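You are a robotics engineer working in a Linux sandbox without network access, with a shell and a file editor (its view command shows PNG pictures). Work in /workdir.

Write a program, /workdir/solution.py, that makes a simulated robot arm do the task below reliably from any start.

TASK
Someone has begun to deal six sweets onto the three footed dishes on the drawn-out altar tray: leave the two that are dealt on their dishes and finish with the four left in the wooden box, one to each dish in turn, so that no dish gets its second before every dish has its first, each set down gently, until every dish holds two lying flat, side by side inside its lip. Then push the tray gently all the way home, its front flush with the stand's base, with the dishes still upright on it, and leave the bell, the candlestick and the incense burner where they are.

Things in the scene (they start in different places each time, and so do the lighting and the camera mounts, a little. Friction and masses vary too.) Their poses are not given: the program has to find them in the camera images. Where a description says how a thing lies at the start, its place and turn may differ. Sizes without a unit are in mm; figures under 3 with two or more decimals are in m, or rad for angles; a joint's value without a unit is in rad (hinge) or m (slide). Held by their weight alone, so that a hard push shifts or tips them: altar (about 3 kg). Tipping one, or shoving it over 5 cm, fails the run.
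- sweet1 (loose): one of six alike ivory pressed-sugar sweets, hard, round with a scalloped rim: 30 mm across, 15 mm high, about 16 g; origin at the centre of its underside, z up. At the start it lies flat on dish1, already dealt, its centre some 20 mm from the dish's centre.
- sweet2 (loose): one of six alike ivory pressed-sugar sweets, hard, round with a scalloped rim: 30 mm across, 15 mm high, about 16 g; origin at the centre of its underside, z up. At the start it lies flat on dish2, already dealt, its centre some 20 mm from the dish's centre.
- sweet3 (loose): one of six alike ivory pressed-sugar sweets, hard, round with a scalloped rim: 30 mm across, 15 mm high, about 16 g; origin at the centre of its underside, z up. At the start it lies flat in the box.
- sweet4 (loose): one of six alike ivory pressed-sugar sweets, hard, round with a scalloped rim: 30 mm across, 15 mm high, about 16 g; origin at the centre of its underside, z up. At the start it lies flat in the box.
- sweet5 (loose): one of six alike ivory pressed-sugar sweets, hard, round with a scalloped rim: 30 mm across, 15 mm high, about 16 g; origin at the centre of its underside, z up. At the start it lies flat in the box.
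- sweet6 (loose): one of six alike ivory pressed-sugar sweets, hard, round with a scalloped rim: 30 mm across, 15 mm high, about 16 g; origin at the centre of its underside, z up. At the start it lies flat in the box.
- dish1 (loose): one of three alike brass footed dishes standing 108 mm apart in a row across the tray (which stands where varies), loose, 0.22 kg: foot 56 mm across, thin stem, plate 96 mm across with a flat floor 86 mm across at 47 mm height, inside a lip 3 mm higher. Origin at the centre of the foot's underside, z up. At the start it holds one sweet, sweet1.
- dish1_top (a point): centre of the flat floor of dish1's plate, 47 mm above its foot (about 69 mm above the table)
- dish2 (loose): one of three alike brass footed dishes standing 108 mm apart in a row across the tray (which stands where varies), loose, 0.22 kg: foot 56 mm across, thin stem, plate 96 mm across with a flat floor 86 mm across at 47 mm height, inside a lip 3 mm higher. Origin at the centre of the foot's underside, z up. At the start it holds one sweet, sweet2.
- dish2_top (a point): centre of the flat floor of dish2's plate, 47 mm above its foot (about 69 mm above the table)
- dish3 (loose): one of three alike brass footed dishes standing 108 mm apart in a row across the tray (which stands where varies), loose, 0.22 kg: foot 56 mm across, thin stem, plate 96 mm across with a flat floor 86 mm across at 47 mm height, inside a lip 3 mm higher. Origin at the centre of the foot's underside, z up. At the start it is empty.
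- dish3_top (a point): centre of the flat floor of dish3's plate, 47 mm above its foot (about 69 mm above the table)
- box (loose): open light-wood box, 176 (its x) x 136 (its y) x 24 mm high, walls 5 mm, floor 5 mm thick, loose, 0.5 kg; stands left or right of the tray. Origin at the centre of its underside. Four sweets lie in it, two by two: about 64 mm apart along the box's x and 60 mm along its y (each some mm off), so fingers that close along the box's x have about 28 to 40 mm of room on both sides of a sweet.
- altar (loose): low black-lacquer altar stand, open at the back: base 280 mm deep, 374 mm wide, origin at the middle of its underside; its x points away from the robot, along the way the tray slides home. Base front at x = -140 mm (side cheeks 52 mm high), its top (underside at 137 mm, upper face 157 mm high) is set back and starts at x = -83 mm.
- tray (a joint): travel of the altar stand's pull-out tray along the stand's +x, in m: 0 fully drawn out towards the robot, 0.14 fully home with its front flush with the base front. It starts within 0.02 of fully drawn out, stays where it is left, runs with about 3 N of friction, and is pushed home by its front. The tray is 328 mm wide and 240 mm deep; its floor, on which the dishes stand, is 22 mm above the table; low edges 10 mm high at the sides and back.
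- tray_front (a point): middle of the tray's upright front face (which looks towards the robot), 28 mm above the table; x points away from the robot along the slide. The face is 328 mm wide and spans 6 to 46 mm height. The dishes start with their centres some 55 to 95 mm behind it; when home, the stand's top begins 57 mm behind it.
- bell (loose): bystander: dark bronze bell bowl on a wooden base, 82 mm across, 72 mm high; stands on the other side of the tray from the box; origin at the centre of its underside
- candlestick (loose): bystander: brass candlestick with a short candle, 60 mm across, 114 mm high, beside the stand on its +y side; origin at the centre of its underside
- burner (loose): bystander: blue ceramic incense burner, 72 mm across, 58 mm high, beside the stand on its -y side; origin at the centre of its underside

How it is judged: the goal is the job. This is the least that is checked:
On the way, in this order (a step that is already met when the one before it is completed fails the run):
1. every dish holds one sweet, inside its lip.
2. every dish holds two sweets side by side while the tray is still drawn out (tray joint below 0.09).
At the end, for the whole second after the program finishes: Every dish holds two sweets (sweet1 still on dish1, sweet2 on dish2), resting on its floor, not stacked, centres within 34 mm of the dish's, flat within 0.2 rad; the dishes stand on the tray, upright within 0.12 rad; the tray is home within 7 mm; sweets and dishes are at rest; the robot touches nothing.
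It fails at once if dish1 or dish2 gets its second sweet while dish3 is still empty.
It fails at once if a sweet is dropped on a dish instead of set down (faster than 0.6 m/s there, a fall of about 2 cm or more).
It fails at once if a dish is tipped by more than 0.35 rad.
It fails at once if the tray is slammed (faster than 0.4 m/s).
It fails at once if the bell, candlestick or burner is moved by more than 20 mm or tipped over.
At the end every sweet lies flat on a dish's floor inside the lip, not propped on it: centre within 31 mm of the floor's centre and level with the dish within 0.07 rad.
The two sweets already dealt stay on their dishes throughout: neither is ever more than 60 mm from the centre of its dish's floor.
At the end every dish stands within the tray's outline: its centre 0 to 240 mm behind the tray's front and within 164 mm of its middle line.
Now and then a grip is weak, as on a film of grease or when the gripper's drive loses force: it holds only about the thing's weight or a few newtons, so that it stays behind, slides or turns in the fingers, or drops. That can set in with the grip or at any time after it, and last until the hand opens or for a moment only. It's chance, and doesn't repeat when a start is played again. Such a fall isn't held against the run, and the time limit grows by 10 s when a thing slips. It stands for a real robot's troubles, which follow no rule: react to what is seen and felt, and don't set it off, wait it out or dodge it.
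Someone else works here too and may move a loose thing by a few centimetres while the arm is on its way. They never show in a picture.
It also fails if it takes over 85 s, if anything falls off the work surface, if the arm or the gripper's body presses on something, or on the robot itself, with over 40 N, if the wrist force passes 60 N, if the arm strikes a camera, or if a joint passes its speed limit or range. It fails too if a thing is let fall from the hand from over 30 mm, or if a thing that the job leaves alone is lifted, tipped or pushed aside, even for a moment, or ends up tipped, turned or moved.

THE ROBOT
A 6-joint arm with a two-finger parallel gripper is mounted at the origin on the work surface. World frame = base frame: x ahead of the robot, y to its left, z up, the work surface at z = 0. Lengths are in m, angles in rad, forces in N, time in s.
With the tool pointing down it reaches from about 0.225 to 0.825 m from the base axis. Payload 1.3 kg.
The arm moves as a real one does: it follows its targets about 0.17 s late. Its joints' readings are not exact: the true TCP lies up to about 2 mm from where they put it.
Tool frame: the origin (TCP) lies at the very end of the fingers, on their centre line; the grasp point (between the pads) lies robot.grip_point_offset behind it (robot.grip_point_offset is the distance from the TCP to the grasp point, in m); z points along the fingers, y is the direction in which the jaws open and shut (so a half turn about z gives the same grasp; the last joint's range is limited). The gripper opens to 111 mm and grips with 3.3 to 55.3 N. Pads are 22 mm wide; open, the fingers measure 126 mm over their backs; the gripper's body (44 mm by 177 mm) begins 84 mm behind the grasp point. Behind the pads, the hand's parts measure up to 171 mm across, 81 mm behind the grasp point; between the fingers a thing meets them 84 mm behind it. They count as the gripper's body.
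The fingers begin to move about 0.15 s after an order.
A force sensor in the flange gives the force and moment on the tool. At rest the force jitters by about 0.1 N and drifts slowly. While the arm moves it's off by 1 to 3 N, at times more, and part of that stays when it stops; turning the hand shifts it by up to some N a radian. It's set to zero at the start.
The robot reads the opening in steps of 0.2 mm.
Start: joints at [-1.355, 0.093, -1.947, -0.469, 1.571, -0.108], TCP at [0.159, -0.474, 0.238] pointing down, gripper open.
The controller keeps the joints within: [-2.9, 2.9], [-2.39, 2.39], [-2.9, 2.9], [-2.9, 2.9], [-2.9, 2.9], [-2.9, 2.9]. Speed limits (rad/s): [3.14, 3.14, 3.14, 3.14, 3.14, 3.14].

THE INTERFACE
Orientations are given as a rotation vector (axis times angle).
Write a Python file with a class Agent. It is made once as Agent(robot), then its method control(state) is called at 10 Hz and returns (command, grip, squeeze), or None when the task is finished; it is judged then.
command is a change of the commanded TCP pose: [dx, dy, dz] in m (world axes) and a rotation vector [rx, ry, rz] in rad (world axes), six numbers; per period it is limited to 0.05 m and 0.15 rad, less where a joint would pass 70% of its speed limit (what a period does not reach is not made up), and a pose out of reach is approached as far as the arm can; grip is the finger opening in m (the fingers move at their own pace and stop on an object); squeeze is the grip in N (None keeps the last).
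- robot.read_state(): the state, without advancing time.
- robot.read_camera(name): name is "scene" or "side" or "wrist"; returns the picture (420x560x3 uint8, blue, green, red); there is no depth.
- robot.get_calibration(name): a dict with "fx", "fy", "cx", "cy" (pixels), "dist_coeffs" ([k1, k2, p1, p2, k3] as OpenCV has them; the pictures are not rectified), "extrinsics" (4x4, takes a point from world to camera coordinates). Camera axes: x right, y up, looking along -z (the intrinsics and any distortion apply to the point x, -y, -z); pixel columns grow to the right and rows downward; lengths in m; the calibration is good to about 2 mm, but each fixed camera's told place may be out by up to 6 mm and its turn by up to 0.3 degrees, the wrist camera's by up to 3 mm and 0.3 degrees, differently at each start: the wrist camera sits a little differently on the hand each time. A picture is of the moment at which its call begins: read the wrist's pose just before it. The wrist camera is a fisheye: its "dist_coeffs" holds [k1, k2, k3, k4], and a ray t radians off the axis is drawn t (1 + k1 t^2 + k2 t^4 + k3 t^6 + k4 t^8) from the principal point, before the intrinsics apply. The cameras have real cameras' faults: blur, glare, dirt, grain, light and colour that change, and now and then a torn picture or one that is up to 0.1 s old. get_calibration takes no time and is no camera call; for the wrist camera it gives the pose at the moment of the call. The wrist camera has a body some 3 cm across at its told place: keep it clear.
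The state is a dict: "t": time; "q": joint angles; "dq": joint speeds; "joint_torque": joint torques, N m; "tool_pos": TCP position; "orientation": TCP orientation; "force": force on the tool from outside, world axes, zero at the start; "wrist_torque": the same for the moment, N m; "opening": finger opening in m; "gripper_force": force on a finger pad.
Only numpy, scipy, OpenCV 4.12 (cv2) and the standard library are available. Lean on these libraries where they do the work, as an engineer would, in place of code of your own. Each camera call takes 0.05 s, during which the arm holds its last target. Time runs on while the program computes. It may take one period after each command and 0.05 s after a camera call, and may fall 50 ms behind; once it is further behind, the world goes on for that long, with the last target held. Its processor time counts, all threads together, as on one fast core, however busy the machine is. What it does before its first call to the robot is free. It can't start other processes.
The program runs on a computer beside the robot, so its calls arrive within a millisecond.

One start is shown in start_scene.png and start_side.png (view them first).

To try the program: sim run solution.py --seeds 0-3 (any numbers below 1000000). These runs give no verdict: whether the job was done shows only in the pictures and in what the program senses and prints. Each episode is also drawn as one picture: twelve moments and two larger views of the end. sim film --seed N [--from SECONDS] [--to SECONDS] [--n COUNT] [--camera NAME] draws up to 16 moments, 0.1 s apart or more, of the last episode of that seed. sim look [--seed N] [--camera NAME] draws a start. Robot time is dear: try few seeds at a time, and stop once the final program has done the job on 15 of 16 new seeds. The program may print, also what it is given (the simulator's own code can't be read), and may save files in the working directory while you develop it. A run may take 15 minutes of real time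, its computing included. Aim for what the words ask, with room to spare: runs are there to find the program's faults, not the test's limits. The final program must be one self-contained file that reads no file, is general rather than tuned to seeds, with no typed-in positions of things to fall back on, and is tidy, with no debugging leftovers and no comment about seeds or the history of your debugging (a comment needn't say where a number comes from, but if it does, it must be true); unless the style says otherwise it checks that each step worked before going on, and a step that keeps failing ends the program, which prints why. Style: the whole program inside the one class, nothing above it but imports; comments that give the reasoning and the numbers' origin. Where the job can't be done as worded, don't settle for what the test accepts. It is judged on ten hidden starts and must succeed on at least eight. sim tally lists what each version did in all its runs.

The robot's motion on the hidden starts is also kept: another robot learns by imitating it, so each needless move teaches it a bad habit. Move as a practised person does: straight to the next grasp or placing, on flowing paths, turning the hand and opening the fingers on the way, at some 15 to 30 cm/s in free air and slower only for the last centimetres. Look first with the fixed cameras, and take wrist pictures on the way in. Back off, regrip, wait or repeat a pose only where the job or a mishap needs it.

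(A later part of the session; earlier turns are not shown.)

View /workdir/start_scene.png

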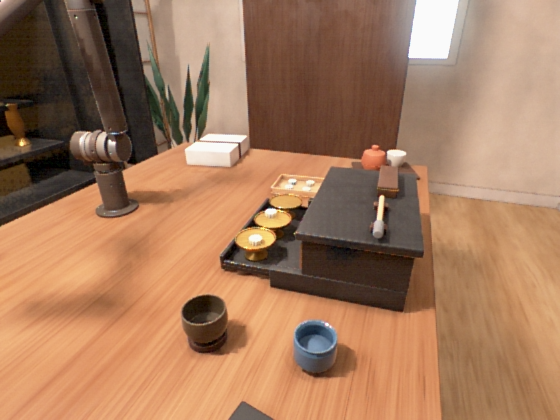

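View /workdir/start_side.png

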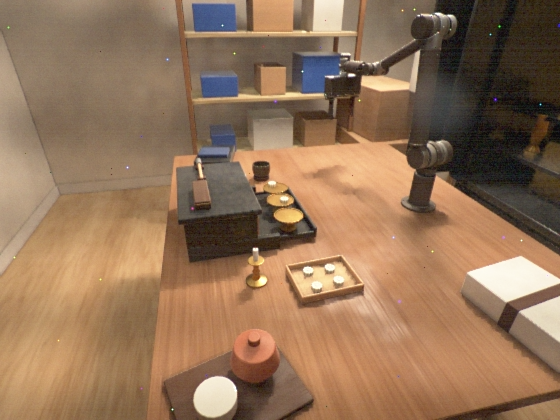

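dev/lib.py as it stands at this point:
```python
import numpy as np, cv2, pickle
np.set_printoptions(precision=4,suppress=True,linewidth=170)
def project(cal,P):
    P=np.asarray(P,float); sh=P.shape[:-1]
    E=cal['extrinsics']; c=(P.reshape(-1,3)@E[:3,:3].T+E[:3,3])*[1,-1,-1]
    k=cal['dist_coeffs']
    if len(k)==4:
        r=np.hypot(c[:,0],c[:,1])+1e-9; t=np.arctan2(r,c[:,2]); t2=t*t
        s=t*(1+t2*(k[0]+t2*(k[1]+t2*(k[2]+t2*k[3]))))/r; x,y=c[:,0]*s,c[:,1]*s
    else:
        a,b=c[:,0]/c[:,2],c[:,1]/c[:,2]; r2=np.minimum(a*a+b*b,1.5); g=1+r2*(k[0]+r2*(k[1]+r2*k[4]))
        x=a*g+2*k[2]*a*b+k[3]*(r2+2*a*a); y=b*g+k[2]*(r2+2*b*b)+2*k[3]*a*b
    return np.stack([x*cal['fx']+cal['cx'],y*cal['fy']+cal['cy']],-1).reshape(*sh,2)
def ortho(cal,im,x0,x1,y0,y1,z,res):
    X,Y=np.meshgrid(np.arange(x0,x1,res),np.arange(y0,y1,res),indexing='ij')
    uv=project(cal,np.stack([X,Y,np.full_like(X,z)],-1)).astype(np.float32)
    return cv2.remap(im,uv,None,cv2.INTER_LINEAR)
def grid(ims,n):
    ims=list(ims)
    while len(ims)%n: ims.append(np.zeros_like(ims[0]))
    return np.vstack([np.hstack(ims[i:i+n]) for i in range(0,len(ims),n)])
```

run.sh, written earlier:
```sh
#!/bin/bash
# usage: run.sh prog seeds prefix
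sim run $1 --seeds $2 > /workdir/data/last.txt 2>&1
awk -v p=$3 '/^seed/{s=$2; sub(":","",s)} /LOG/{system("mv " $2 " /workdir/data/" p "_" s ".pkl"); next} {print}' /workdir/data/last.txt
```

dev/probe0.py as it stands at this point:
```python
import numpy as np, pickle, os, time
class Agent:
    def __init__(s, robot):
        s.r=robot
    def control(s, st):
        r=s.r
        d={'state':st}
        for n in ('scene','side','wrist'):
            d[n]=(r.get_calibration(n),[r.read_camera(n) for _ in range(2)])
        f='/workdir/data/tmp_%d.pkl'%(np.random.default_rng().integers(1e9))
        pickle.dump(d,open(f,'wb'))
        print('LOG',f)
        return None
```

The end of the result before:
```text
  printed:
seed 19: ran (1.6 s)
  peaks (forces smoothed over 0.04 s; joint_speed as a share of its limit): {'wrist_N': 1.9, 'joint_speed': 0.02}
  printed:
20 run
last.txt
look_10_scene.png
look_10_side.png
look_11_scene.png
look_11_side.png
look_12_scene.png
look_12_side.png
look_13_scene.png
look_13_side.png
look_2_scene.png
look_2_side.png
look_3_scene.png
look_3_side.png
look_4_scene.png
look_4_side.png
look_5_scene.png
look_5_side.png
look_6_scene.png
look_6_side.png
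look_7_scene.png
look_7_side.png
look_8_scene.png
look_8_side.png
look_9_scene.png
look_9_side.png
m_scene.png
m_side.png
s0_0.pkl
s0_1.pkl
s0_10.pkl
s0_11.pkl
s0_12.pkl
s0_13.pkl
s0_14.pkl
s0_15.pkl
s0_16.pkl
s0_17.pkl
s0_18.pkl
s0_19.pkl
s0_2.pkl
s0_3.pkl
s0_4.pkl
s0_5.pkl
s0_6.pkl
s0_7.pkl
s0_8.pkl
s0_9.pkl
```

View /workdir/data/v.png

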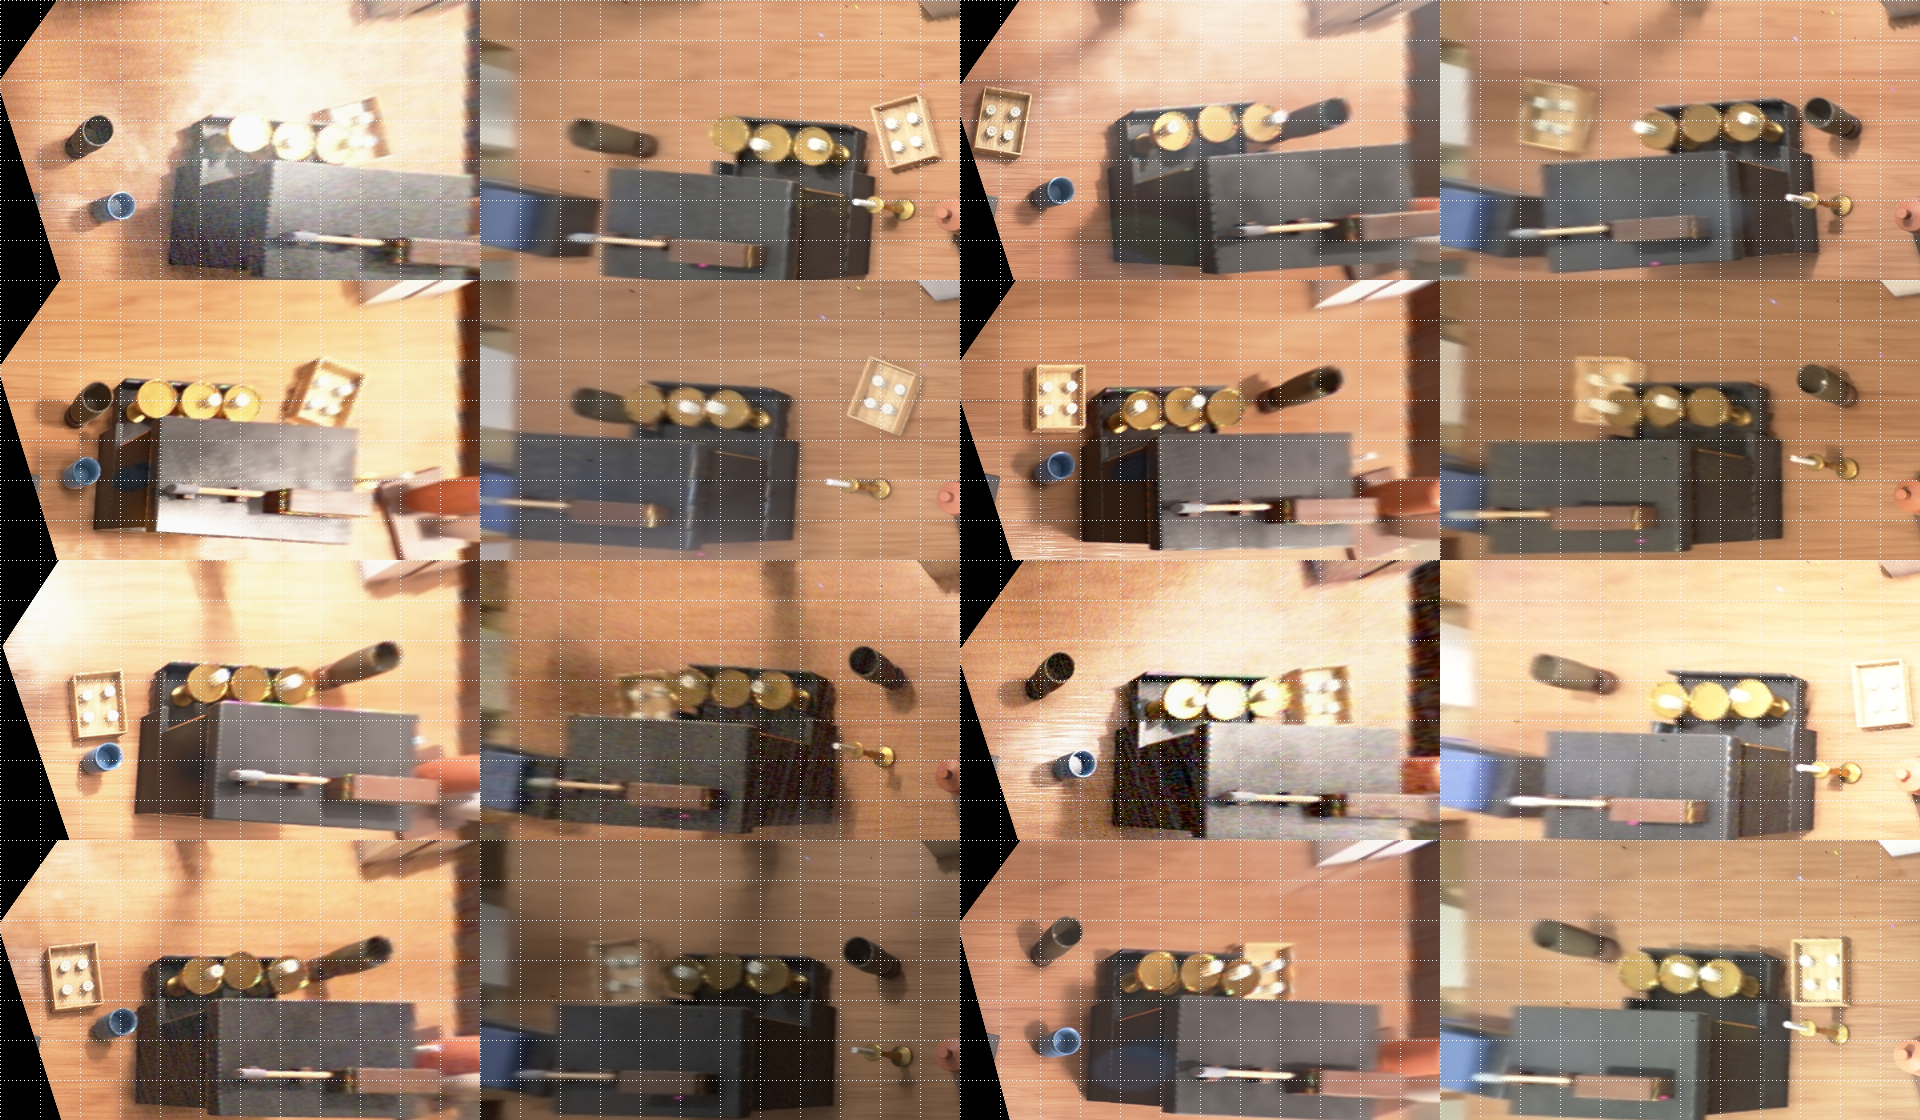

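```bash
cd /workdir/dev; cat > b.py <<'E'
from lib import *
import time
RES=0.003; X0,X1,Y0,Y1=0.2,0.9,-0.65,0.65
def field(im,s=0.8,eps=3.):
    f=cv2.GaussianBlur(im.astype(np.float32),(0,0),s)
    gx=cv2.Sobel(f,-1,0,1,scale=1/8); gy=cv2.Sobel(f,-1,1,0,scale=1/8)
    a=(gx*gx).mean(2);b=(gy*gy).mean(2);c=(gx*gy).mean(2)
    n=a+b+eps**2
    return (a-b)/n,2*c/n
def match(F,pts,nrm):
    h=int(np.abs(pts).max()/RES)+2
    ij=np.round(pts/RES).astype(int)+h; out=0
    for f,w in zip(F,(np.cos(2*nrm),np.sin(2*nrm))):
        k=np.zeros((2*h+1,2*h+1),np.float32); np.add.at(k,(ij[:,0],ij[:,1]),w/len(w))
        out=out+cv2.filter2D(f,-1,k,borderType=cv2.BORDER_CONSTANT)
    return out
def circ(r,n=96):
    a=np.arange(n)*2*np.pi/n; return r*np.c_[np.cos(a),np.sin(a)],a
def rect(a,b,yaw):
    P=[];N=[]
    for s in(-1,1):
        t=np.linspace(-b,b,int(2*b/RES)); P.append(np.c_[np.full_like(t,s*a),t]);N.append(t*0)
        t=np.linspace(-a,a,int(2*a/RES)); P.append(np.c_[t,np.full_like(t,s*b)]);N.append(t*0+np.pi/2)
    c,s=np.cos(yaw),np.sin(yaw)
    return np.vstack(P)@np.array([[c,s],[-s,c]]),np.concatenate(N)+yaw
o=[]
for s in range(20):
    d=pickle.load(open(f'../data/s0_{s}.pkl','rb')); t=time.time()
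    V=[(d[c][0],d[c][1][0]) for c in ('scene','side')]
    S=sum(match(field(ortho(c,i,X0,X1,Y0,Y1,0.071,RES)),*circ(0.048)) for c,i in V)
    D=[]
    for k in range(4):
        i,j=np.unravel_index(S.argmax(),S.shape); D.append((X0+i*RES,Y0+j*RES,S[i,j])); cv2.circle(S,(j,i),28,-1,-1)
    D=np.array(D); mid=D[:3,:2].mean(0)
    O=[ortho(c,i,X0,X1,Y0,Y1,0.024,RES) for c,i in V]
    F=[field(x) for x in O]
    half=int((mid[1]-Y0)/RES)
    img=np.hstack([O[0][:,:half],O[1][:,half:]])
    F=[np.hstack([F[0][k][:,:half],F[1][k][:,half:]]) for k in (0,1)]
    best=[]
    for yaw in np.radians(np.arange(-45,46,5)):
        S=match(F,*rect(0.0865,0.0665,yaw))
        for sl in (slice(0,half-80),slice(half+80,None)):
            M=np.full_like(S,-1);M[:150,sl]=S[:150,sl]
            i,j=np.unravel_index(M.argmax(),S.shape); best.append((S[i,j],X0+i*RES,Y0+j*RES,yaw))
    b=max(best); other=max(x for x in best if abs(x[2]-b[2])>0.2)
    print(s,D.round(3).ravel(),np.round(b,3),round(other[0],2),round(time.time()-t,2))
    for p in rect(0.088,0.068,b[3])[0]+b[1:3]: img[int((p[0]-X0)/RES+.5),int((p[1]-Y0)/RES+.5)]=(255,0,0)
    o.append(img)
cv2.imwrite('../data/v.png',grid(o,4))
E
python3 b.py
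```

View /workdir/data/v.png

```text
0 [ 0.554  0.127  1.419  0.533  0.019  1.223  0.563  0.229  1.219  0.53  -0.341  0.765] [0.813 0.503 0.412 0.262] 0.37 0.32
1 [ 0.506  0.049  1.54   0.503  0.157  1.415  0.524 -0.065  1.403  0.728 -0.467  0.654] [ 0.873  0.464 -0.464 -0.175] 0.32 0.31
2 [ 0.503 -0.095  1.147  0.521  0.016  1.019  0.497 -0.206  0.997  0.737  0.388  0.715] [ 0.799  0.455  0.349 -0.349] 0.39 0.31
3 [ 0.515 -0.038  1.356  0.518  0.067  1.337  0.521 -0.146  1.12   0.734  0.625  0.69 ] [ 0.883  0.449 -0.302  0.   ] 0.26 0.32
4 [ 0.524  0.127  1.259  0.521  0.025  1.183  0.506 -0.08   1.003  0.452  0.373  0.758] [ 0.889  0.527 -0.311  0.087] 0.3 0.31
5 [ 0.551  0.07   1.636  0.545 -0.035  1.416  0.542  0.172  1.281  0.728  0.625  0.704] [0.751 0.512 0.451 0.087] 0.36 0.29
6 [ 0.524  0.007  1.187  0.536 -0.092  1.153  0.536  0.118  1.127  0.485  0.352  0.704] [ 0.854  0.509 -0.377  0.087] 0.29 0.39
7 [ 0.542  0.1    1.468  0.533 -0.002  1.318  0.527 -0.104  1.175  0.44  -0.338  0.701] [0.844 0.503 0.286 0.   ] 0.35 0.41
8 [ 0.509  0.022  1.21   0.515 -0.083  1.107  0.518 -0.185  0.865  0.743  0.598  0.732] [ 0.791  0.5   -0.404 -0.087] 0.29 0.4
9 [ 0.545  0.151  1.264  0.539  0.043  1.139  0.545 -0.071  1.013  0.548 -0.167  0.7  ] [ 0.869  0.506 -0.323  0.087] 0.26 0.4
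10 [ 0.548 -0.038  1.739  0.536 -0.146  1.443  0.539  0.07   1.339  0.428 -0.326  0.658] [0.833 0.509 0.385 0.087] 0.36 0.41
11 [ 0.521 -0.056  1.466  0.527  0.052  1.381  0.503 -0.161  1.192  0.725 -0.407  0.701] [ 0.81   0.392 -0.314 -0.349] 0.31 0.41
12 [ 0.551  0.064  1.436  0.545  0.175  1.307  0.533 -0.047  1.253  0.74   0.604  0.78 ] [0.826 0.395 0.412 0.   ] 0.37 0.41
13 [ 0.53  -0.095  1.49   0.533  0.01   1.379  0.518 -0.2    1.254  0.47  -0.335  0.628] [ 0.778  0.521  0.409 -0.349] 0.31 0.41
14 [ 0.572 -0.11   1.394  0.557  0.013  1.215  0.557  0.118  1.008  0.548 -0.326  0.788] [ 0.815  0.464  0.319 -0.087] 0.34 0.4
15 [ 0.563 -0.023  1.449  0.557  0.085  1.317  0.551 -0.14   1.178  0.443 -0.275  0.672] [0.83  0.5   0.331 0.175] 0.32 0.41
16 [ 0.542  0.016  1.504  0.554 -0.092  1.498  0.548 -0.191  1.338  0.539  0.313  0.798] [ 0.696  0.392 -0.413 -0.175] 0.29 0.41
17 [ 0.539 -0.02   1.271  0.533 -0.125  1.188  0.545 -0.227  0.987  0.464 -0.365  0.753] [ 0.777  0.482  0.214 -0.175] 0.42 0.4
18 [ 0.524  0.016  1.148  0.509 -0.095  1.034  0.515 -0.197  1.005  0.716 -0.56   0.656] [ 0.875  0.377  0.394 -0.087] 0.43 0.39
19 [ 0.494  0.139  1.264  0.5    0.247  1.26   0.476  0.034  0.967  0.731 -0.38   0.749] [0.859 0.443 0.43  0.262] 0.34 0.39
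```

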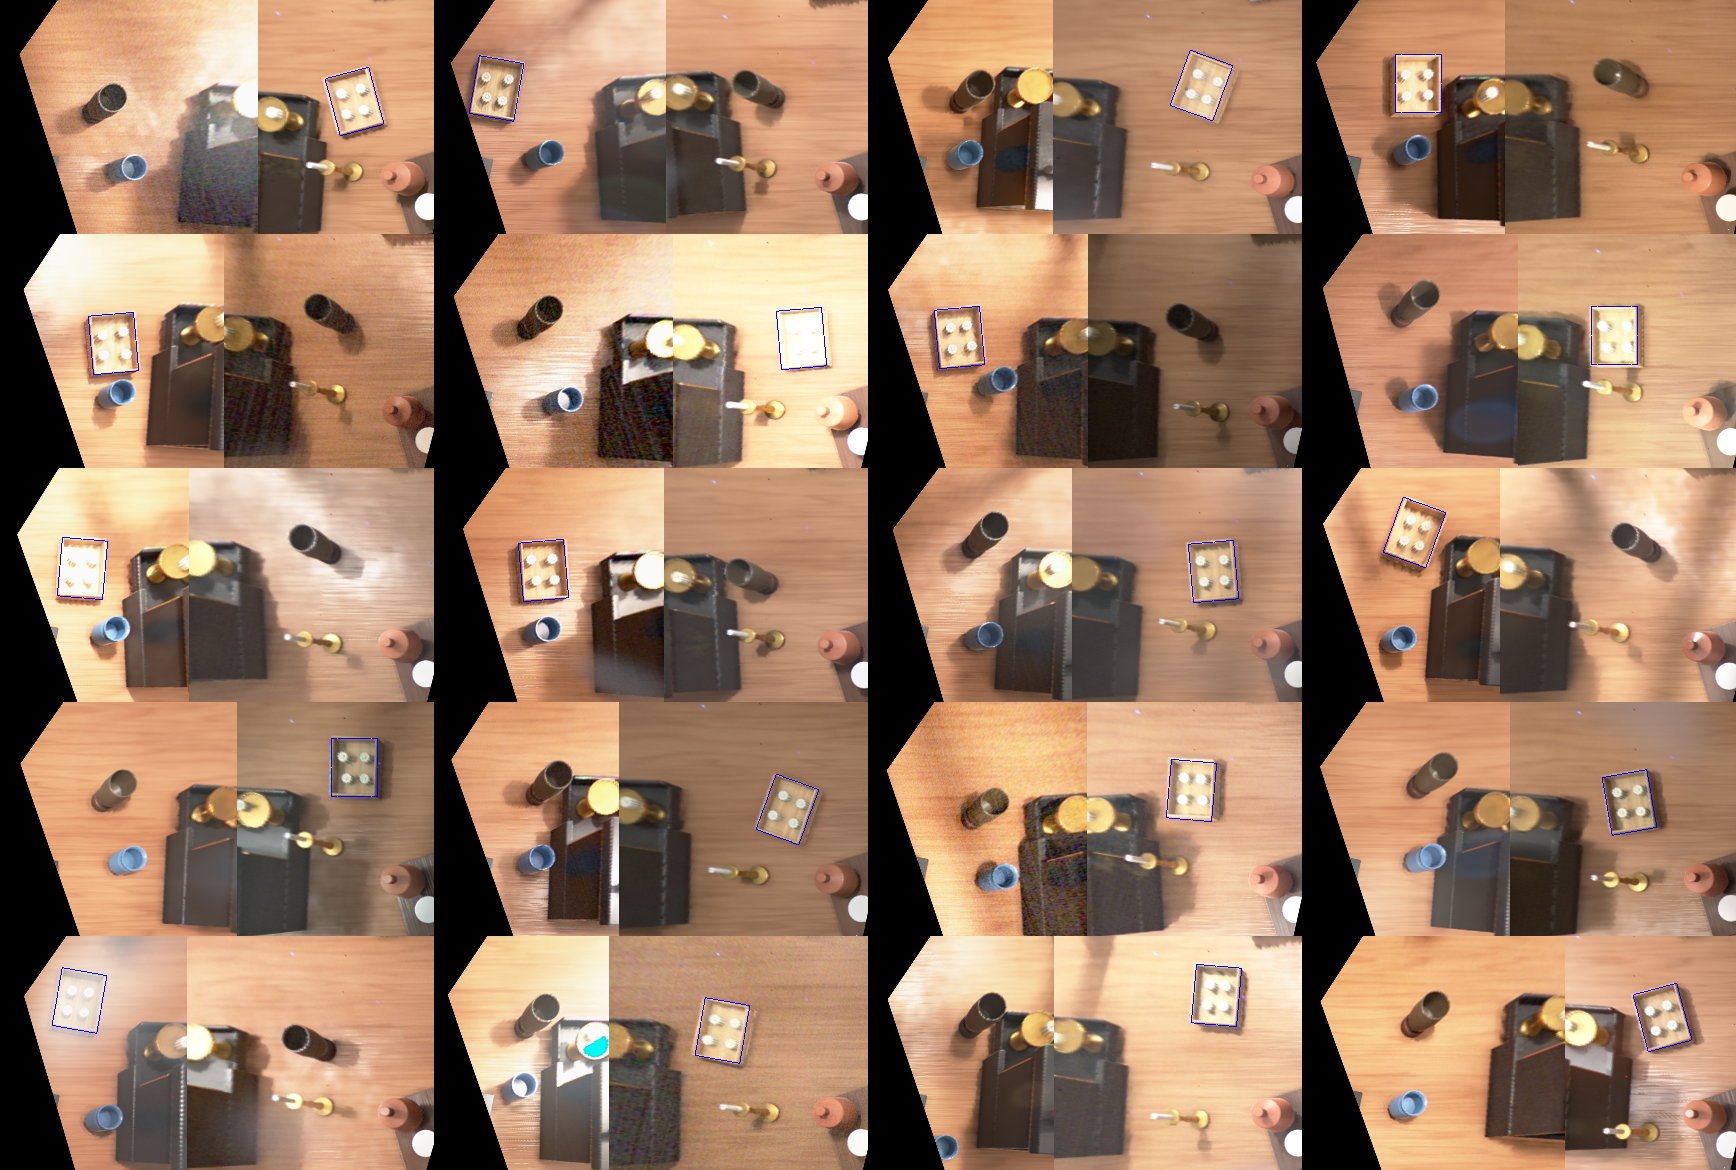

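```bash
cd /workdir; cat > dev/probe1.py <<'E'
import numpy as np, pickle, cv2
from scipy.spatial.transform import Rotation as Rot
class Agent:
    def __init__(s, robot):
        s.r=robot; s.g=s.run(); s.L={'st':[],'im':[]}; s.grip=0.111
    def pic(s,n):
        st=s.r.read_state(); c=s.r.get_calibration(n); s.L['im'].append((n,st,c,s.r.read_camera(n)))
    def go(s,p,yaw,n,every=0,hold=0):
        a=s.p.copy(); b=np.r_[p,yaw]
        for i in range(1,n+1+hold):
            u=min(i/n,1); u=u*u*(3-2*u); q=a+(b-a)*u; d=q-s.p; s.p=q
            if every and i%every==0: s.pic('wrist')
            yield np.r_[d[:3],0,0,d[3]]
    def run(s):
        s.p=np.r_[0.159,-0.474,0.238,-1.247]
        for i in range(8): yield np.zeros(6)
        s.pic('scene'); s.pic('side')
        yield from s.go([0.179,-0.474,0.238],-1.247,1,0,8)
        bx,by,byaw,dx,dy=s.cfg()
        sg=np.sign(by); yaw=sg*np.pi/2+byaw; s.grip=0.052
        if sg>0: yield from s.go([0.45,0,0.2],0,22,4)
        yield from s.go([bx+.03,by+.03,0.14],yaw,20,3)
        yield from s.go([bx+.03,by+.03,0.035],yaw,10,2,5)
        yield from s.go([bx+.03,by+.03,0.16],yaw,8)
        yield from s.go([dx-.02,dy,0.17],sg*.6,16,3)
        yield from s.go([dx-.02,dy,0.105],sg*.6,8,2,5)
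        s.grip=0
        yield from s.go([dx-.16,dy,0.12],0,12,3,3)
        s.pic('scene'); s.pic('side')
    def cfg(s):
        return CFG
    def control(s, st):
        try: c=next(s.g)
        except StopIteration:
            f='/workdir/data/tmp_%d.pkl'%(np.random.default_rng().integers(1e9))
            pickle.dump(s.L,open(f,'wb')); print('LOG',f); return None
        s.L['st'].append((st,s.p.copy(),s.grip))
        return c,s.grip,10
E
for x in "5 (0.512,0.451,0.087,0.545,0.07)" "8 (0.5,-0.404,-0.087,0.515,-0.083)"; do set -- $x; sed "s/CFG/$2/" dev/probe1.py > dev/p1.py; dev/run.sh dev/p1.py $1 p1; done
cd dev; cat > c.py <<'E'
from lib import *
from scipy.spatial.transform import Rotation as Rot
L=pickle.load(open('../data/p1_8.pkl','rb'))
for st,p,g in L['st'][:85]:
    R=Rot.from_rotvec(st['orientation']).as_matrix()
    print('%.2f'%st['t'],p,st['tool_pos'],'%.3f'%np.arctan2(R[1,0],R[0,0]),R[:2,2],st['force'].round(2),round(st['opening'],4))
for s in (5,8):
    L=pickle.load(open(f'../data/p1_{s}.pkl','rb'))
    W=[x[3] for x in L['im'] if x[0]=='wrist']
    cv2.imwrite(f'../data/v{s}.png',grid(W[-27::3] ,3))
E
python3 c.py
```

View /workdir/data/v5.png

View /workdir/data/v8.png

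```text
seed 5: ran (15.8 s)
  peaks (forces smoothed over 0.04 s; joint_speed as a share of its limit): {'wrist_N': 3.04, 'joint_speed': 0.3}
  printed:
seed 5 drawn, picture: /workdir/pics/film_23_5.png
1 run
seed 8: ran (13.35 s)
  peaks (forces smoothed over 0.04 s; joint_speed as a share of its limit): {'wrist_N': 2.51, 'joint_speed': 0.26}
  printed:
seed 8 drawn, picture: /workdir/pics/film_24_8.png
1 run
0.00 [ 0.159 -0.474  0.238 -1.247] [ 0.1574 -0.4699  0.2285] -1.247 [-0.0088  0.0262] [0. 0. 0.] 0.1111
0.10 [ 0.159 -0.474  0.238 -1.247] [ 0.1572 -0.4688  0.2268] -1.247 [-0.0097  0.0311] [-0.27 -0.07 -2.65] 0.1111
0.20 [ 0.159 -0.474  0.238 -1.247] [ 0.1575 -0.4697  0.2283] -1.247 [-0.0085  0.0267] [0.99 0.33 0.14] 0.1111
0.30 [ 0.159 -0.474  0.238 -1.247] [ 0.1575 -0.4701  0.2288] -1.247 [-0.0084  0.0253] [0.45 0.84 0.29] 0.1111
0.40 [ 0.159 -0.474  0.238 -1.247] [ 0.1572 -0.4691  0.2272] -1.247 [-0.0095  0.0299] [ 0.81  1.1  -2.68] 0.1111
0.50 [ 0.159 -0.474  0.238 -1.247] [ 0.1574 -0.4694  0.2278] -1.247 [-0.0091  0.0282] [ 0.69  0.75 -1.74] 0.1111
0.60 [ 0.159 -0.474  0.238 -1.247] [ 0.1575 -0.47    0.2288] -1.247 [-0.0085  0.0253] [0.46 0.29 0.06] 0.1111
0.70 [ 0.159 -0.474  0.238 -1.247] [ 0.1573 -0.4694  0.2276] -1.247 [-0.0093  0.0286] [ 0.87  0.61 -1.06] 0.1111
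0.80 [ 0.179 -0.474  0.238 -1.247] [ 0.1573 -0.4693  0.2275] -1.247 [-0.0094  0.0289] [ 0.19  0.75 -1.16] 0.1111
1.00 [ 0.179 -0.474  0.238 -1.247] [ 0.1574 -0.4696  0.228 ] -1.249 [-0.0092  0.0274] [-0.05  0.54 -1.25] 0.1111
1.10 [ 0.179 -0.474  0.238 -1.247] [ 0.1657 -0.4697  0.2301] -1.254 [-0.0055  0.0231] [ 0.07  1.12 -1.57] 0.1111
1.20 [ 0.179 -0.474  0.238 -1.247] [ 0.1809 -0.4688  0.2342] -1.239 [0.009  0.0155] [ 4.35  1.86 -0.46] 0.1111
1.30 [ 0.179 -0.474  0.238 -1.247] [ 0.1763 -0.4722  0.2361] -1.244 [-0.0097  0.0053] [ 0.06  1.06 -0.89] 0.1111
1.40 [ 0.179 -0.474  0.238 -1.247] [ 0.1765 -0.4734  0.2372] -1.250 [-0.0002  0.0044] [ 0.29  0.79 -0.93] 0.1111
1.50 [ 0.179 -0.474  0.238 -1.247] [ 0.1752 -0.4743  0.2378] -1.251 [-0.0072  0.0009] [-0.25  0.77 -0.95] 0.1111
1.60 [ 0.179 -0.474  0.238 -1.247] [ 0.1772 -0.4741  0.2381] -1.249 [-0.0021  0.001 ] [ 0.66  1.2  -0.32] 0.1111
1.70 [ 0.179 -0.474  0.238 -1.247] [ 0.178  -0.474   0.2383] -1.248 [-0.0012  0.0006] [ 0.38  1.49 -0.46] 0.1111
1.80 [ 0.1815 -0.4733  0.2373 -1.25  ] [ 0.1785 -0.474   0.2384] -1.248 [-0.0007  0.0002] [0.13 1.42 0.07] 0.1111
1.90 [ 0.1888 -0.4712  0.2353 -1.2585] [ 0.1789 -0.4739  0.2385] -1.248 [-0.0008 -0.0002] [-0.14  0.93 -0.35] 0.1111
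2.00 [ 0.2003 -0.4679  0.232  -1.272 ] [ 0.1802 -0.4738  0.2381] -1.250 [-0.0026 -0.0009] [-0.59  1.03 -0.33] 0.1075
2.15 [ 0.2155 -0.4636  0.2278 -1.2897] [ 0.188  -0.4724  0.237 ] -1.257 [ 0.0004 -0.002 ] [ 0.09  0.38 -0.67] 0.0861
2.25 [ 0.2338 -0.4584  0.2227 -1.3112] [ 0.1956 -0.4711  0.2357] -1.267 [-0.0004 -0.0043] [-0.22  0.84 -0.79] 0.0702
2.35 [ 0.2548 -0.4524  0.2168 -1.3357] [ 0.2084 -0.4683  0.2331] -1.282 [ 0.0006 -0.0062] [-0.37  0.03 -0.44] 0.0558
2.50 [ 0.2779 -0.4458  0.2104 -1.3627] [ 0.2324 -0.4615  0.2277] -1.301 [ 0.0053 -0.0053] [-0.14  1.23 -0.93] 0.0522
2.60 [ 0.3026 -0.4388  0.2035 -1.3916] [ 0.247  -0.4573  0.2229] -1.322 [ 0.0022 -0.006 ] [-0.55  0.23 -1.29] 0.052
2.70 [ 0.3283 -0.4315  0.1963 -1.4217] [ 0.2655 -0.4511  0.2156] -1.350 [ 0.001  -0.0025] [-0.28  1.12 -0.33] 0.052
2.85 [ 0.3545 -0.424   0.189  -1.4524] [ 0.2993 -0.4376  0.2049] -1.375 [0.0018 0.0046] [-1.69  0.48 -1.24] 0.052
2.95 [ 0.3807 -0.4165  0.1817 -1.4831] [ 0.3196 -0.4324  0.1999] -1.400 [0.0027 0.003 ] [-0.55  0.76 -0.83] 0.052
3.05 [ 0.4064 -0.4092  0.1745 -1.5132] [ 0.3414 -0.4271  0.193 ] -1.435 [0.0067 0.0066] [-2.03  0.33 -0.51] 0.052
3.20 [ 0.4311 -0.4022  0.1676 -1.5421] [ 0.3753 -0.4159  0.1833] -1.469 [0.0013 0.0049] [-0.88  2.43 -0.6 ] 0.052
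3.30 [ 0.4542 -0.3956  0.1612 -1.5691] [ 0.3991 -0.4078  0.178 ] -1.491 [0.0087 0.0091] [-0.27  2.54 -1.01] 0.052
3.40 [ 0.4752 -0.3896  0.1553 -1.5936] [ 0.4198 -0.4029  0.1713] -1.520 [0.0008 0.0038] [-1.64  1.43 -0.39] 0.052
3.55 [ 0.4935 -0.3844  0.1502 -1.6151] [ 0.452  -0.3911  0.1624] -1.552 [0.0064 0.0111] [-1.26  2.57 -1.04] 0.052
3.65 [ 0.5087 -0.3801  0.146  -1.6328] [ 0.4667 -0.3893  0.1579] -1.575 [-0.0024  0.0008] [-1.45  1.03  0.27] 0.052
3.75 [ 0.5202 -0.3768  0.1427 -1.6463] [ 0.4841 -0.3848  0.1527] -1.600 [0.0017 0.0054] [-1.31  1.23 -0.93] 0.052
3.90 [ 0.5275 -0.3747  0.1407 -1.6548] [ 0.5064 -0.3772  0.1467] -1.621 [0.0018 0.0038] [-0.95  2.21 -1.17] 0.052
4.00 [ 0.53   -0.374   0.14   -1.6578] [ 0.5186 -0.3729  0.1447] -1.631 [0.0078 0.0061] [-1.33  1.45 -0.72] 0.052
4.10 [ 0.53   -0.374   0.1371 -1.6578] [ 0.5234 -0.3749  0.1424] -1.645 [-0.002 -0.004] [-1.88  2.09 -1.12] 0.052
4.20 [ 0.53   -0.374   0.1291 -1.6578] [ 0.5289 -0.3728  0.141 ] -1.652 [0.0031 0.0022] [-2.14  2.17 -0.63] 0.052
4.35 [ 0.53   -0.374   0.1173 -1.6578] [ 0.5296 -0.3732  0.1375] -1.657 [-0.0007  0.0035] [-1.53  2.71 -0.49] 0.052
4.45 [ 0.53   -0.374   0.103  -1.6578] [ 0.5308 -0.3762  0.135 ] -1.658 [ 0.0004 -0.0063] [-0.61  2.4  -0.1 ] 0.052
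4.60 [ 0.53   -0.374   0.0875 -1.6578] [ 0.5311 -0.3761  0.1227] -1.658 [ 0.0008 -0.0051] [-1.86  2.2   0.22] 0.052
4.70 [ 0.53   -0.374   0.072  -1.6578] [ 0.5313 -0.376   0.1121] -1.658 [ 0.0023 -0.0049] [-1.26  3.59  0.29] 0.052
4.85 [ 0.53   -0.374   0.0577 -1.6578] [ 0.53   -0.3748  0.0922] -1.658 [-0.0018 -0.0011] [-1.12  2.67 -0.1 ] 0.052
4.95 [ 0.53   -0.374   0.0459 -1.6578] [ 0.5309 -0.3754  0.0814] -1.658 [ 0.0016 -0.0033] [-1.34  3.16  0.16] 0.052
5.10 [ 0.53   -0.374   0.0379 -1.6578] [ 0.5298 -0.3744  0.0623] -1.658 [-0.0017 -0.0001] [-1.5   2.19 -0.66] 0.052
5.20 [ 0.53   -0.374   0.035  -1.6578] [ 0.5306 -0.3749  0.0536] -1.658 [ 0.0012 -0.0019] [-0.92  2.27  0.17] 0.052
5.35 [ 0.53   -0.374   0.035  -1.6578] [ 0.5297 -0.374   0.041 ] -1.658 [-0.0015  0.0007] [-2.    1.79 -0.99] 0.052
5.45 [ 0.53   -0.374   0.035  -1.6578] [ 0.5301 -0.3744  0.038 ] -1.658 [ 0.0003 -0.0005] [-1.11  2.57  0.3 ] 0.052
5.60 [ 0.53   -0.374   0.035  -1.6578] [ 0.5301 -0.3743  0.0362] -1.658 [ 0.0004 -0.0005] [-1.16  2.91 -0.72] 0.052
5.70 [ 0.53   -0.374   0.035  -1.6578] [ 0.5301 -0.3744  0.0359] -1.658 [ 0.0005 -0.0006] [-1.26  2.69 -0.98] 0.052
5.85 [ 0.53   -0.374   0.035  -1.6578] [ 0.5301 -0.3743  0.0357] -1.658 [ 0.0003 -0.0004] [-1.32  2.1  -0.65] 0.052
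5.95 [ 0.53   -0.374   0.0404 -1.6578] [ 0.53   -0.3742  0.0356] -1.658 [ 0.0002 -0.0002] [-1.01  2.28 -0.47] 0.052
6.05 [ 0.53   -0.374   0.0545 -1.6578] [ 0.53   -0.3742  0.0356] -1.658 [ 0.0002 -0.0002] [-1.25  1.7  -0.33] 0.052
6.15 [ 0.53   -0.374   0.0746 -1.6578] [ 0.5292 -0.3735  0.0351] -1.658 [-0.0035  0.003 ] [-0.49  1.24 -0.88] 0.052
6.25 [ 0.53   -0.374   0.0975 -1.6578] [ 0.5263 -0.3713  0.0399] -1.658 [-0.0131  0.0104] [-1.16  2.04 -1.53] 0.052
6.35 [ 0.53   -0.374   0.1204 -1.6578] [ 0.5265 -0.3713  0.0565] -1.658 [-0.0123  0.0091] [-0.33  2.94 -1.68] 0.052
6.45 [ 0.53   -0.374   0.1405 -1.6578] [ 0.5272 -0.3715  0.0772] -1.658 [-0.0113  0.0083] [-0.66  2.8  -1.29] 0.052
6.55 [ 0.53   -0.374   0.1546 -1.6578] [ 0.5277 -0.3718  0.0996] -1.657 [-0.0101  0.0073] [-0.68  1.87 -0.96] 0.052
6.65 [ 0.53   -0.374   0.16   -1.6578] [ 0.5281 -0.3721  0.1208] -1.657 [-0.0089  0.0063] [-1.75  2.22 -0.57] 0.052
6.75 [ 0.5296 -0.3707  0.1601 -1.6459] [ 0.5284 -0.3723  0.138 ] -1.657 [-0.0076  0.0052] [-1.01  2.5  -0.51] 0.052
6.85 [ 0.5285 -0.3615  0.1604 -1.6123] [ 0.5285 -0.3722  0.1487] -1.657 [-0.007  0.005] [-1.54  2.07 -0.86] 0.052
6.95 [ 0.5268 -0.3471  0.1609 -1.5602] [ 0.5282 -0.3711  0.1544] -1.650 [-0.0055  0.0041] [-1.27  2.49 -1.11] 0.052
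7.10 [ 0.5245 -0.3285  0.1616 -1.4925] [ 0.528  -0.3679  0.1622] -1.625 [ 0.0024 -0.0022] [-0.96  2.35 -0.04] 0.052
7.20 [ 0.5219 -0.3065  0.1623 -1.4125] [ 0.5254 -0.3574  0.1611] -1.589 [-0.0018  0.0002] [-1.87  0.75 -1.19] 0.052
7.30 [ 0.5189 -0.2819  0.1632 -1.3231] [ 0.525  -0.3403  0.162 ] -1.530 [-0.0004  0.001 ] [ 0.12  0.66 -1.67] 0.052
7.45 [ 0.5158 -0.2556  0.1641 -1.2276] [ 0.5238 -0.3125  0.1634] -1.434 [0.0004 0.0008] [ 0.03  1.06 -1.39] 0.052
7.55 [ 0.5125 -0.2285  0.165  -1.1289] [ 0.5215 -0.2934  0.164 ] -1.365 [0.0002 0.0011] [ 0.    0.59 -0.17] 0.052
7.65 [ 0.5092 -0.2014  0.1659 -1.0302] [ 0.5173 -0.2728  0.165 ] -1.285 [-0.0007 -0.001 ] [-0.45 -0.36 -1.03] 0.052
7.80 [ 0.5061 -0.1751  0.1668 -0.9347] [ 0.5165 -0.2331  0.1666] -1.153 [0.0017 0.0014] [1.57 0.41 0.73] 0.052
7.90 [ 0.5031 -0.1505  0.1677 -0.8453] [ 0.5129 -0.2129  0.1672] -1.075 [0.0005 0.0001] [ 0.73 -0.84 -1.54] 0.052
8.00 [ 0.5005 -0.1285  0.1684 -0.7653] [ 0.5088 -0.1916  0.1682] -0.994 [0.0023 0.0027] [ 1.45 -0.15 -0.63] 0.052
8.15 [ 0.4982 -0.1099  0.1691 -0.6976] [ 0.5074 -0.1524  0.1696] -0.867 [0.0058 0.0101] [ 1.76 -0.53 -0.03] 0.052
8.25 [ 0.4965 -0.0955  0.1696 -0.6455] [ 0.5033 -0.1388  0.1702] -0.805 [0.0017 0.0007] [ 1.63 -0.88 -1.54] 0.052
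8.35 [ 0.4954 -0.0863  0.1699 -0.6119] [ 0.5002 -0.1236  0.1709] -0.743 [ 0.001 -0.002] [ 3.2  -1.36 -0.96] 0.052
8.50 [ 0.495 -0.083  0.17  -0.6  ] [ 0.4988 -0.097   0.1715] -0.657 [0.0022 0.0004] [ 3.02  0.06 -1.6 ] 0.052
8.60 [ 0.495  -0.083   0.1672 -0.6   ] [ 0.4967 -0.0909  0.1711] -0.628 [ 0.0001 -0.0031] [ 3.02 -0.34  0.29] 0.052
8.70 [ 0.495  -0.083   0.1598 -0.6   ] [ 0.4962 -0.0848  0.1709] -0.610 [0.0021 0.0035] [ 3.7  -0.46 -0.49] 0.052
8.85 [ 0.495  -0.083   0.1494 -0.6   ] [ 0.4954 -0.0832  0.1694] -0.600 [ 0.0025 -0.0021] [ 3.69 -0.   -1.09] 0.052
8.95 [ 0.495  -0.083   0.1375 -0.6   ] [ 0.496  -0.0843  0.1677] -0.600 [ 0.0087 -0.0078] [ 4.49 -0.06  0.65] 0.052
9.10 [ 0.495  -0.083   0.1256 -0.6   ] [ 0.495  -0.0831  0.1547] -0.599 [ 0.0034 -0.0024] [ 3.63 -0.7  -0.33] 0.052
9.20 [ 0.495  -0.083   0.1152 -0.6   ] [ 0.4957 -0.0832  0.1455] -0.599 [ 0.0039 -0.0021] [ 2.99 -0.37 -0.36] 0.052
9.35 [ 0.495  -0.083   0.1078 -0.6   ] [ 0.495  -0.0831  0.1304] -0.599 [ 0.0006 -0.0016] [ 3.48  0.47 -0.22] 0.052
9.45 [ 0.495 -0.083  0.105 -0.6  ] [ 0.4955 -0.0831  0.122 ] -0.599 [ 0.0017 -0.0012] [ 2.85 -0.21 -0.52] 0.052
9.60 [ 0.495 -0.083  0.105 -0.6  ] [ 0.4949 -0.0828  0.111 ] -0.599 [-0.0009 -0.0001] [ 4.36 -0.05 -0.48] 0.052
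```

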